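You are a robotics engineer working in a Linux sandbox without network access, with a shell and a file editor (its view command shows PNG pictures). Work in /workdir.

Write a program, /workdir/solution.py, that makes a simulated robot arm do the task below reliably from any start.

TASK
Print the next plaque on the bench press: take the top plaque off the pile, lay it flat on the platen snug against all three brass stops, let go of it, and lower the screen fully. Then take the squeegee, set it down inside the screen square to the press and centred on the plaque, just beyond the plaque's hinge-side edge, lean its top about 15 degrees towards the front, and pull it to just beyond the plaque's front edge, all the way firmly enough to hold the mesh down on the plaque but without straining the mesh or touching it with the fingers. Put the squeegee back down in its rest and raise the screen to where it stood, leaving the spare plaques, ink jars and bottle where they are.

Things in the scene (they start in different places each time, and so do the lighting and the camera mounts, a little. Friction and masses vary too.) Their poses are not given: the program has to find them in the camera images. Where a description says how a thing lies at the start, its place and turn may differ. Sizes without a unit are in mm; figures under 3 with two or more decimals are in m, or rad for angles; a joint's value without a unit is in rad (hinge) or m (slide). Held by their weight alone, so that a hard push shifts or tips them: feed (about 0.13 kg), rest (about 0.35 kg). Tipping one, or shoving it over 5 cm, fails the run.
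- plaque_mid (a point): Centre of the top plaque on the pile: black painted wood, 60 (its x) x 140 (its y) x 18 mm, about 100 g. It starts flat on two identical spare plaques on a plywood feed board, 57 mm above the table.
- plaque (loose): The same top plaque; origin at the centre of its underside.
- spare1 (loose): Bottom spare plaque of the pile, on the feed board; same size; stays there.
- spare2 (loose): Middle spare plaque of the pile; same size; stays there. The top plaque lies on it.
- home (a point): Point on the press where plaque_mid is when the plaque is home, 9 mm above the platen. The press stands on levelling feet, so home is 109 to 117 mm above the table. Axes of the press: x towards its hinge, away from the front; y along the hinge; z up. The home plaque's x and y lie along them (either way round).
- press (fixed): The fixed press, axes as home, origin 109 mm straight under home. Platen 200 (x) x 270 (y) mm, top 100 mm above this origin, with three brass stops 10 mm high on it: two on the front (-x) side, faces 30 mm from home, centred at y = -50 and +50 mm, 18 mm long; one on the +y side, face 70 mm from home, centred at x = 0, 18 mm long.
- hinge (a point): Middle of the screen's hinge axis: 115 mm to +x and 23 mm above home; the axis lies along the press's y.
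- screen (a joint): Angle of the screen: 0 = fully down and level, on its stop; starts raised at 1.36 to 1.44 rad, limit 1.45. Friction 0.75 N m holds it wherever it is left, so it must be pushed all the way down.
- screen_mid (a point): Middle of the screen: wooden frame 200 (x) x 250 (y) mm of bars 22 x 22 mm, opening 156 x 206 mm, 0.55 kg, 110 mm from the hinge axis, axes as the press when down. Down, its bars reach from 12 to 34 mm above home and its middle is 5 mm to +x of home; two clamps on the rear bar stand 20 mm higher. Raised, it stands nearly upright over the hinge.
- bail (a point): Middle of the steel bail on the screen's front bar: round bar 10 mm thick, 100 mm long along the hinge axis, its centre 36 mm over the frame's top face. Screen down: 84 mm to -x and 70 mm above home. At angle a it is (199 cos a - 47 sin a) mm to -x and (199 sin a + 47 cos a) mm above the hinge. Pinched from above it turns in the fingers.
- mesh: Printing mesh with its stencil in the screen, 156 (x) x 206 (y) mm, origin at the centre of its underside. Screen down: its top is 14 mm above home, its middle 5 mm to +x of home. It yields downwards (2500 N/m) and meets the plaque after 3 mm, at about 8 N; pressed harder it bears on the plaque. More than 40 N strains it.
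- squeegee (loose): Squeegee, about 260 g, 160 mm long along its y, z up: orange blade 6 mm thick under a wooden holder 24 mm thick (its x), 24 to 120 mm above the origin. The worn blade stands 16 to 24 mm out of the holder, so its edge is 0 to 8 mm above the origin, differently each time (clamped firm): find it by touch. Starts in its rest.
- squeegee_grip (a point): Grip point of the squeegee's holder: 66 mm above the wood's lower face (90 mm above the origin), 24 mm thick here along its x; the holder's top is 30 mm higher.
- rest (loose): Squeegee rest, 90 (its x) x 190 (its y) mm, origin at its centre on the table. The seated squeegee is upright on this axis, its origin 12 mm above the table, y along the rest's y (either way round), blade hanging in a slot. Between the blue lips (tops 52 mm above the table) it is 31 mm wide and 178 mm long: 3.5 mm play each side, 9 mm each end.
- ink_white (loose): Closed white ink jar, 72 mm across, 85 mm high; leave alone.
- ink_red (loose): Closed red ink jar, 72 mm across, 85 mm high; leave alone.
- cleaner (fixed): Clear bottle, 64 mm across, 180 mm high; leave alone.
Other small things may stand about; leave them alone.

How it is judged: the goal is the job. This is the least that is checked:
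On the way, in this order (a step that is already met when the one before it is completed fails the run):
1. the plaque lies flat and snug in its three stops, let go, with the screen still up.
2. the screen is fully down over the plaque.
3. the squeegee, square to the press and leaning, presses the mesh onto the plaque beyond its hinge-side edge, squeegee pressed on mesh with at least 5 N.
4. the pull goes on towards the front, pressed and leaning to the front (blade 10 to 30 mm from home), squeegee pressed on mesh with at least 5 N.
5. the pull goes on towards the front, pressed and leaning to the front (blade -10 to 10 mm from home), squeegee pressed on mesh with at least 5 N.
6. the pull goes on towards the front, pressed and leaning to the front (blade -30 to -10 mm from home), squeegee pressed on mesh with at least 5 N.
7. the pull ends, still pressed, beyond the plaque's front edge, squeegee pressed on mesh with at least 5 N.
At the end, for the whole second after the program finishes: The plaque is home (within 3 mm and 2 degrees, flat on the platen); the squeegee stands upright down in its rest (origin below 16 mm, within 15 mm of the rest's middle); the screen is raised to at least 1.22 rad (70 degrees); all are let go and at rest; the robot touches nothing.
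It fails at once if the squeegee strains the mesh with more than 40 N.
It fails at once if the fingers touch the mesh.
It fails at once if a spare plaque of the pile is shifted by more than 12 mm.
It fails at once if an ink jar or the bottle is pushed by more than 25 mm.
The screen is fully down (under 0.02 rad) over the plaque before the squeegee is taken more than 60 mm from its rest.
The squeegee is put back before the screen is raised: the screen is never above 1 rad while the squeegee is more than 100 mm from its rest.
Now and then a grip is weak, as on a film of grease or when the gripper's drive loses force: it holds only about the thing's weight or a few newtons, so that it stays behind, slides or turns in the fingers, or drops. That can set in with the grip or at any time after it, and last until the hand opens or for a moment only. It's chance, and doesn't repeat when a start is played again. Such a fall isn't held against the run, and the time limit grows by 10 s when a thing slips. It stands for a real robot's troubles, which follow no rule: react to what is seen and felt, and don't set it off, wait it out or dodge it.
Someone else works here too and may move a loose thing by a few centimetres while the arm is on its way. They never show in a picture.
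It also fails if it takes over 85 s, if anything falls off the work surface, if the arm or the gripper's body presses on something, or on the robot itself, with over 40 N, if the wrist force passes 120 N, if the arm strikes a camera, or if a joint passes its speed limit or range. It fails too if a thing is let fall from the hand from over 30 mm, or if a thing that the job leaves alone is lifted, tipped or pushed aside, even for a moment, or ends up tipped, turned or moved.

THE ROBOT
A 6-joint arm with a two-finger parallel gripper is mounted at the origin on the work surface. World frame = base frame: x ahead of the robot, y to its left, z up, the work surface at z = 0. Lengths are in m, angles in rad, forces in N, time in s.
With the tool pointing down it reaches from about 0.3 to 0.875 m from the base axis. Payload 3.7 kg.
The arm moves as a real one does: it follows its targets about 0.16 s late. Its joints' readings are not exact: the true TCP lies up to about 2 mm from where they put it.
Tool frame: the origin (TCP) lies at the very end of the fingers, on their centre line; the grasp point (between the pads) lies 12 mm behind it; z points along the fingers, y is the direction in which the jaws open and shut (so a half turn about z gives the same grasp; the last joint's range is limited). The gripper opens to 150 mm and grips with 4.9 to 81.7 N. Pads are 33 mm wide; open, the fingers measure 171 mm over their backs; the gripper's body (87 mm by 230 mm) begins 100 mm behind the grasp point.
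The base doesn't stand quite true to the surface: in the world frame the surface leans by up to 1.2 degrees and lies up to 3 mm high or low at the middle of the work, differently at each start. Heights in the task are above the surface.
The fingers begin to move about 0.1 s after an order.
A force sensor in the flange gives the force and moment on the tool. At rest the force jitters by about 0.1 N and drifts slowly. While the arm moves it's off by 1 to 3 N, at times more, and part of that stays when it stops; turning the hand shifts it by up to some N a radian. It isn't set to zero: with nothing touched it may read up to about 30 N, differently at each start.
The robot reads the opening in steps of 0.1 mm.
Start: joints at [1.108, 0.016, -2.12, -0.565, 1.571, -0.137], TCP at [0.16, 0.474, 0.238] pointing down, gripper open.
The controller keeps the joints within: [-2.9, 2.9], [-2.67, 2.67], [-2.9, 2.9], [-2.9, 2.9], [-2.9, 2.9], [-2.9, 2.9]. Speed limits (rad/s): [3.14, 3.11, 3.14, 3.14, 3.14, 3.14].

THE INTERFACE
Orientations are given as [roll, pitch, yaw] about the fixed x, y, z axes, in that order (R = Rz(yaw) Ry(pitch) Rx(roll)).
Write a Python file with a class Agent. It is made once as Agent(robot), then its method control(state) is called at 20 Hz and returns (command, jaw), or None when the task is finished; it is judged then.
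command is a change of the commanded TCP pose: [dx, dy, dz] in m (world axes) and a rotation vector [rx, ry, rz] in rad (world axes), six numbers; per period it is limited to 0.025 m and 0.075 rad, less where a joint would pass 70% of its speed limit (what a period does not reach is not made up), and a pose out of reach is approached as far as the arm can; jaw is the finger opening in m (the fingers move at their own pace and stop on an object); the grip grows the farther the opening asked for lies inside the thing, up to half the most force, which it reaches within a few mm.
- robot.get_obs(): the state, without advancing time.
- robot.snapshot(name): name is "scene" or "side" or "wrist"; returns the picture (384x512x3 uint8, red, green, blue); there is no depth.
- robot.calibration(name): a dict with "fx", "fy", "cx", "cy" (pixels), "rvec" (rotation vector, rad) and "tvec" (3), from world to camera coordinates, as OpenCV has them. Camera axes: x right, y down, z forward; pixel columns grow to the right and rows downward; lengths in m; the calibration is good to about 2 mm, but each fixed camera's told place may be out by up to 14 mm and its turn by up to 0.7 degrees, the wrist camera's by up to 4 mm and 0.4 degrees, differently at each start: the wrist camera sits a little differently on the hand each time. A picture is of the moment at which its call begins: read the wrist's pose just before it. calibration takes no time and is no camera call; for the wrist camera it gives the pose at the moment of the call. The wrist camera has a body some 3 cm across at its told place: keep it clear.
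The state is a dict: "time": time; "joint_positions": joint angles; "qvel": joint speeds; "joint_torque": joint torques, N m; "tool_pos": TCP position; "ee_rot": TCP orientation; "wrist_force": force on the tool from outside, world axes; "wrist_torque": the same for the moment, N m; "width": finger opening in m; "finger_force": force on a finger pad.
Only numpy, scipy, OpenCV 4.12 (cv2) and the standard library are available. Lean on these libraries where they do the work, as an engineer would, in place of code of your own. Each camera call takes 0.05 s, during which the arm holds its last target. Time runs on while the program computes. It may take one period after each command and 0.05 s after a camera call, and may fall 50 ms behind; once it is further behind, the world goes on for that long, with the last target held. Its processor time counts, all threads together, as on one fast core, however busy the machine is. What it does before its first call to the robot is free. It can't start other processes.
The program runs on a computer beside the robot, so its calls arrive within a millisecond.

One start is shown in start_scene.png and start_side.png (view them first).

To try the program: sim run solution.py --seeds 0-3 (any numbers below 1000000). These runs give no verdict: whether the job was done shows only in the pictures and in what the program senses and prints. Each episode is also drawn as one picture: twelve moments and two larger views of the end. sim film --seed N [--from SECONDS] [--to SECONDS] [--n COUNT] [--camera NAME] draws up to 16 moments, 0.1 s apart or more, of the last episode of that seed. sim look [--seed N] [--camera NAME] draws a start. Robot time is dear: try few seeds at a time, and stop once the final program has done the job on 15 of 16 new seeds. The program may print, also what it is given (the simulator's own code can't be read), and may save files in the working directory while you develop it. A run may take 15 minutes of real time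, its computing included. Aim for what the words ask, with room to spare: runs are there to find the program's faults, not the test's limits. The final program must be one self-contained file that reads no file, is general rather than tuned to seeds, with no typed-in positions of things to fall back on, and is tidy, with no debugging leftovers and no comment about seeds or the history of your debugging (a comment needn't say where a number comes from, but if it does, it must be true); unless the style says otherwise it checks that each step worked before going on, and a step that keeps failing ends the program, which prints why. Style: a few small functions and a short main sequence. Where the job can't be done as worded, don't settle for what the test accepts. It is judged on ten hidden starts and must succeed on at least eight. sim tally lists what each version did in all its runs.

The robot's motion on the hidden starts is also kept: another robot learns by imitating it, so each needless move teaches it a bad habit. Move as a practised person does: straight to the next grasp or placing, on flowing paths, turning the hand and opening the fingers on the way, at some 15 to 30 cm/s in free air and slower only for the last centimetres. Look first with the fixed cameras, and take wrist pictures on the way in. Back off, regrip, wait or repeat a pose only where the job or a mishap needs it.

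View /workdir/start_scene.png

View /workdir/start_side.png

```bash
cd /workdir; ls -la; sim --help; sim run --help; sim look --help; sim film --help; nproc; python3 -V
```

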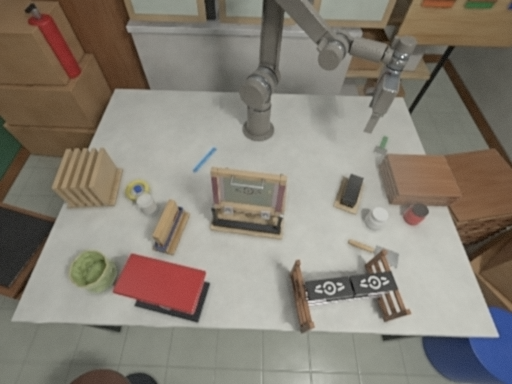

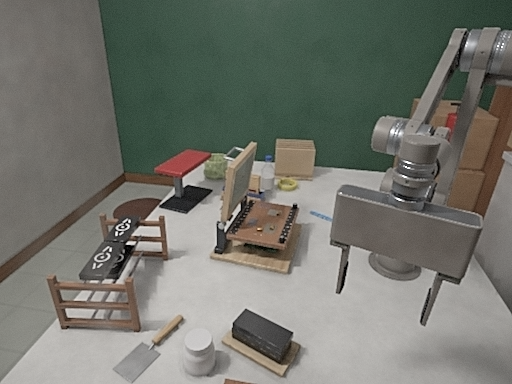

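```text
total 540
drwxr-xr-x  3 agent agent   4096 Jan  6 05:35 .
drwxr-xr-x 23 root  root    4096 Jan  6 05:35 ..
drwxr-xr-x  2 agent agent   4096 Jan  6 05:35 pics
-rw-r--r--  1 agent agent 252525 Jan  1  1970 start_scene.png
-rw-r--r--  1 agent agent 286407 Jan  1  1970 start_side.png
usage: sim [-h] {run,look,film,tally} ...

positional arguments:
  {run,look,film,tally}

options:
  -h, --help            show this help message and exit
usage: sim run [-h] [--seeds SEEDS] [--film] program

positional arguments:
  program

options:
  -h, --help     show this help message and exit
  --seeds SEEDS
  --film
usage: sim look [-h] [--seed SEED] [--camera CAMERA]

options:
  -h, --help       show this help message and exit
  --seed SEED
  --camera CAMERA
usage: sim film [-h] [--seed SEED] [--from START] [--to STOP] [--n N]
                [--camera CAMERA]

options:
  -h, --help       show this help message and exit
  --seed SEED
  --from START
  --to STOP
  --n N
  --camera CAMERA
4
Python 3.13.15
```

```bash
cd /workdir; ls pics; for s in 0 1 2 3 4 5; do sim look --seed $s; done; sim look --seed 0 --camera wrist; ls -la pics . ; sim tally
```

```text
picture: /workdir/pics/look_1.png
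picture: /workdir/pics/look_2.png
picture: /workdir/pics/look_3.png
picture: /workdir/pics/look_4.png
picture: /workdir/pics/look_5.png
picture: /workdir/pics/look_6.png
picture: /workdir/pics/look_7.png
.:
total 540
drwxr-xr-x  3 agent agent   4096 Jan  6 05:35 .
drwxr-xr-x 23 root  root    4096 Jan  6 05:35 ..
drwxr-xr-x  2 agent agent   4096 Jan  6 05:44 pics
-rw-r--r--  1 agent agent 252525 Jan  1  1970 start_scene.png
-rw-r--r--  1 agent agent 286407 Jan  1  1970 start_side.png

pics:
total 1760
drwxr-xr-x 2 agent agent   4096 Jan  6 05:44 .
drwxr-xr-x 3 agent agent   4096 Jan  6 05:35 ..
-rw-r--r-- 1 agent agent 255691 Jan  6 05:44 look_1.png
-rw-r--r-- 1 agent agent 259851 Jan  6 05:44 look_2.png
-rw-r--r-- 1 agent agent 260518 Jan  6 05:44 look_3.png
-rw-r--r-- 1 agent agent 251784 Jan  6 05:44 look_4.png
-rw-r--r-- 1 agent agent 258151 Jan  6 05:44 look_5.png
-rw-r--r-- 1 agent agent 260611 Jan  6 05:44 look_6.png
-rw-r--r-- 1 agent agent 232345 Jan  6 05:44 look_7.png
no runs yet
```

```bash
cd /workdir; for s in 0 1 2 3 4 5; do sim look --seed $s --camera side; done; cat > mont.py <<'E'
import sys,cv2,numpy as np
def mont(ims,cols,out,s=1):
    ims=[cv2.resize(i,None,fx=s,fy=s,interpolation=cv2.INTER_CUBIC) for i in ims]
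    while len(ims)%cols: ims.append(np.zeros_like(ims[0]))
    cv2.imwrite(out,np.vstack([np.hstack(ims[i:i+cols]) for i in range(0,len(ims),cols)]))
if __name__=='__main__':
    mont([cv2.imread(f) for f in sys.argv[4:]],int(sys.argv[2]),sys.argv[1],float(sys.argv[3]))
E
python3 mont.py m1.png 3 1.2 pics/look_[1-6].png; python3 mont.py m2.png 3 1.2 pics/look_{8,9,10,11,12,13}.png
```

View /workdir/m1.png

View /workdir/m2.png

View /workdir/pics/look_7.png

```text
picture: /workdir/pics/look_8.png
picture: /workdir/pics/look_9.png
picture: /workdir/pics/look_10.png
picture: /workdir/pics/look_11.png
picture: /workdir/pics/look_12.png
picture: /workdir/pics/look_13.png
```

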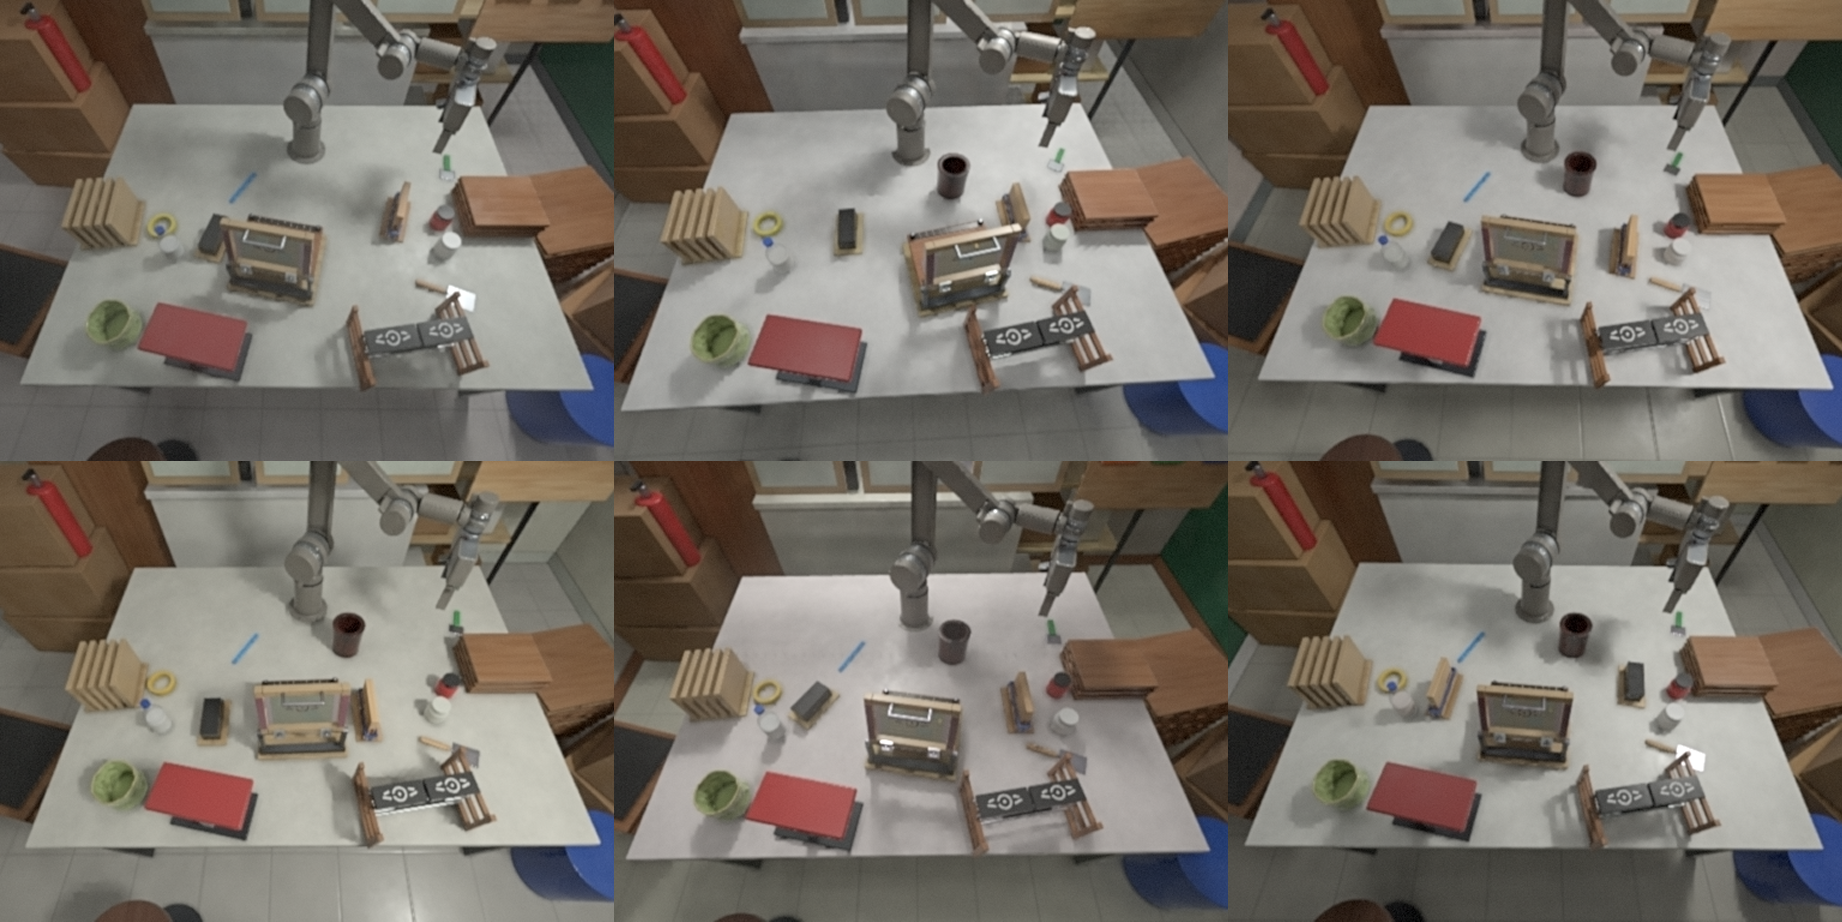

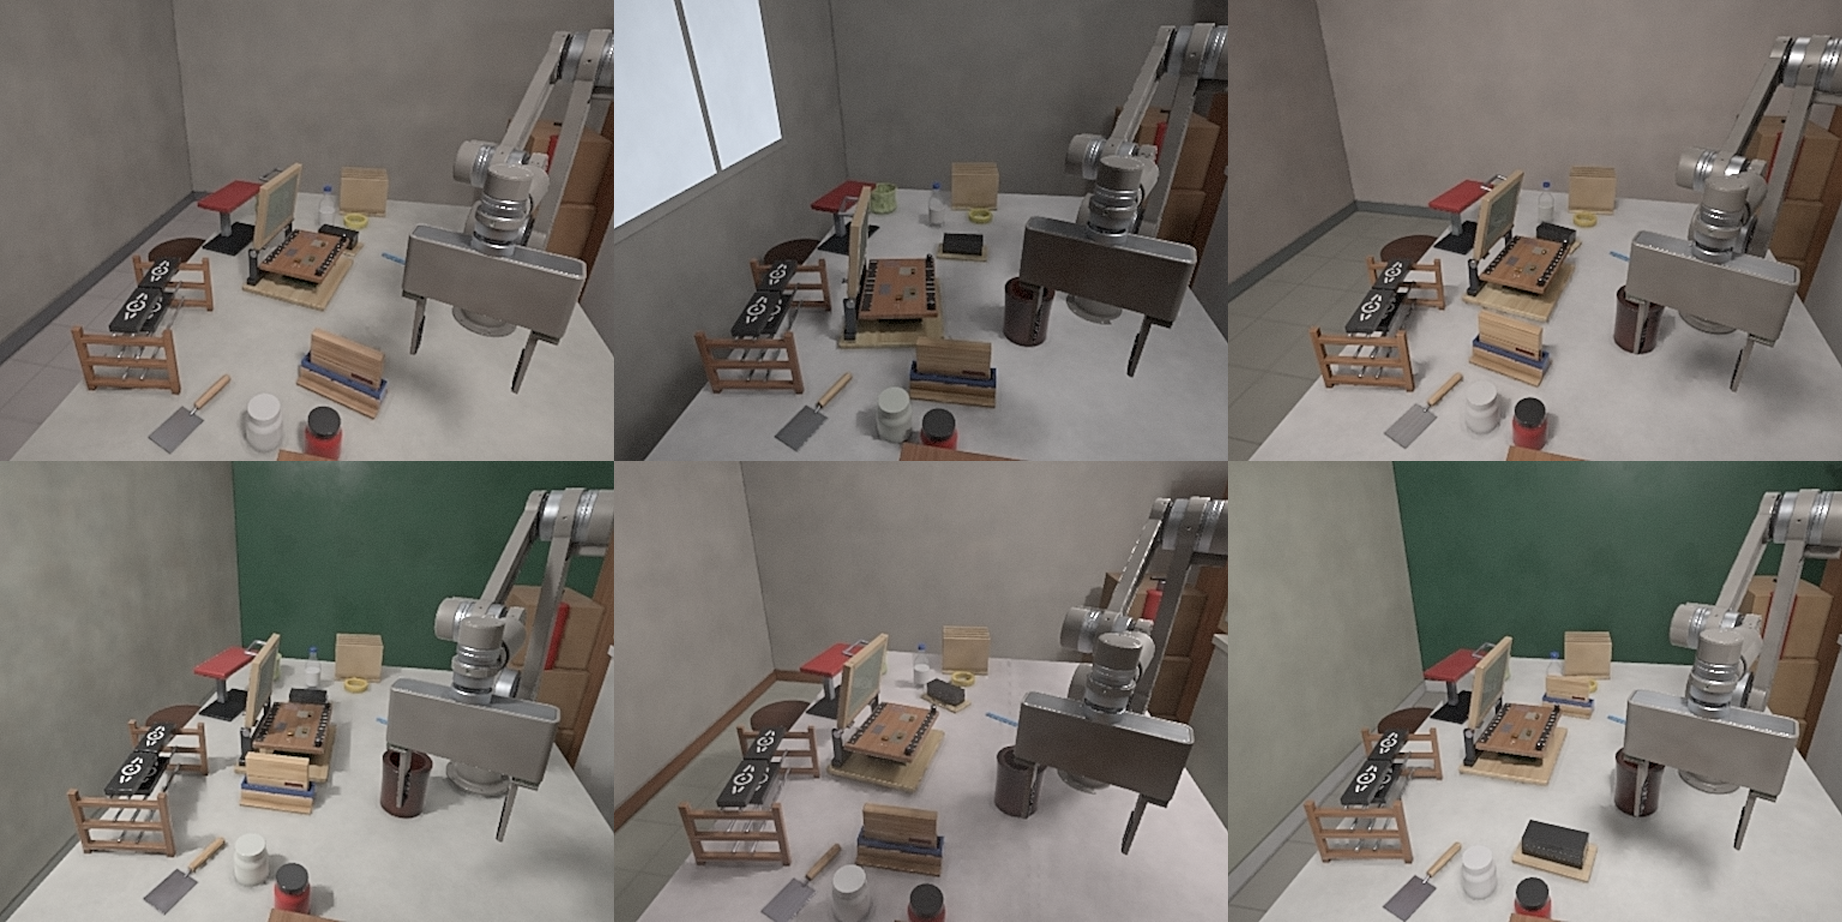

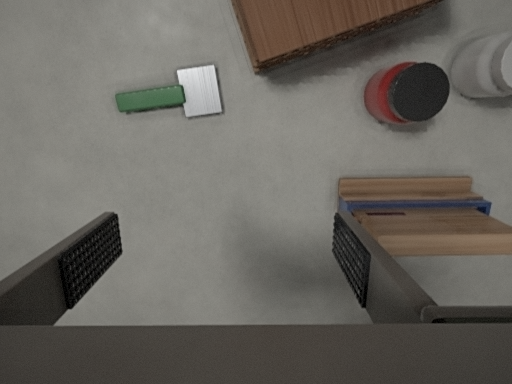

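```bash
cd /workdir; mkdir -p d; cat > p0.py <<'E'
import numpy as np,cv2,pickle,time,glob
from scipy.spatial.transform import Rotation as R
np.set_printoptions(precision=4,suppress=True)
class Agent:
    def __init__(s,r): s.r=r
    def control(s,st):
        print(st)
        Rt=R.from_euler('xyz',st['ee_rot']).as_matrix()
        print(Rt)
        for n in ('scene','side','wrist'):
            c=s.r.calibration(n); print(n,c)
            Rc=cv2.Rodrigues(np.array(c['rvec']))[0]; p=-Rc.T@np.array(c['tvec'])
            print(p,Rc.T)
        print(Rt.T@(p-st['tool_pos']),Rt.T@Rc.T)
        return None
E
time sim run p0.py --seeds 0
```

```text
seed 0: ran (1.3 s)
  peaks (forces smoothed over 0.04 s; joint_speed as a share of its limit): {'wrist_N': 0.02, 'joint_speed': 0.0}
  printed:
    {'time': 0.0, 'joint_positions': array([ 1.1082,  0.0164, -2.1196, -0.5643,  1.5708, -0.1368]), 'qvel': array([ 0.001 , -0.0006, -0.0021, -0.001 , -0.0015,  0.0001]), 'joint_torque': array([ -0.0272, -17.4172,  18.1618,  -4.7775,  -0.016 ,   0.0101]), 'tool_pos': array([0.1599, 0.4735, 0.2382]), 'ee_rot': array([-3.1415,  0.0009,  1.245 ]), 'wrist_force': array([ 3.3106,  5.8808, -9.8196]), 'wrist_torque': array([ 0.1467, -0.1914, -0.0643]), 'finger_force': 0.0, 'width': 0.15004299999999998}
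    [[ 0.32    0.9474 -0.0004]
     [ 0.9474 -0.32   -0.0008]
     [-0.0009 -0.0001 -1.    ]]
    scene {'fx': 276.60734402796623, 'fy': 276.60734402796623, 'cx': 250.62574026675082, 'cy': 188.91183815375913, 'rvec': array([ 1.8935,  1.9102, -0.5192]), 'tvec': array([ 0.0153, -0.3265,  1.4853])}
    [ 1.0572 -0.0359  1.0926] [[-0.0027  0.8513 -0.5246]
     [ 0.9998  0.0135  0.0169]
     [ 0.0215 -0.5245 -0.8512]]
    side {'fx': 346.75712861570366, 'fy': 346.75712861570366, 'cx': 252.06399404571948, 'cy': 189.0619845637286, 'rvec': array([ 0.2789, -2.5879,  1.597 ]), 'tvec': array([0.5116, 0.2486, 1.1836])}
    [0.3272 1.0314 0.7441] [[-0.9795 -0.1086  0.1697]
     [-0.2004  0.4374 -0.8766]
     [ 0.021  -0.8927 -0.4502]]
    wrist {'fx': 309.84004681299496, 'fy': 309.84004681299496, 'cx': 257.57936937622526, 'cy': 189.05301719402956, 'rvec': array([-2.8428,  0.4667,  0.0614]), 'tvec': array([-0.0226,  0.448 ,  0.5821])}
    [0.208  0.5464 0.4453] [[ 0.9475 -0.3087 -0.083 ]
     [-0.3197 -0.9148 -0.2469]
     [ 0.0003  0.2605 -0.9655]]
    [ 0.0842  0.0222 -0.2072] [[ 0.0004 -0.9657 -0.2596]
     [ 1.      0.0002  0.0005]
     [-0.0005 -0.2596  0.9657]]
1 run

real	0m1.662s
user	0m0.025s
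sys	0m0.016s
```

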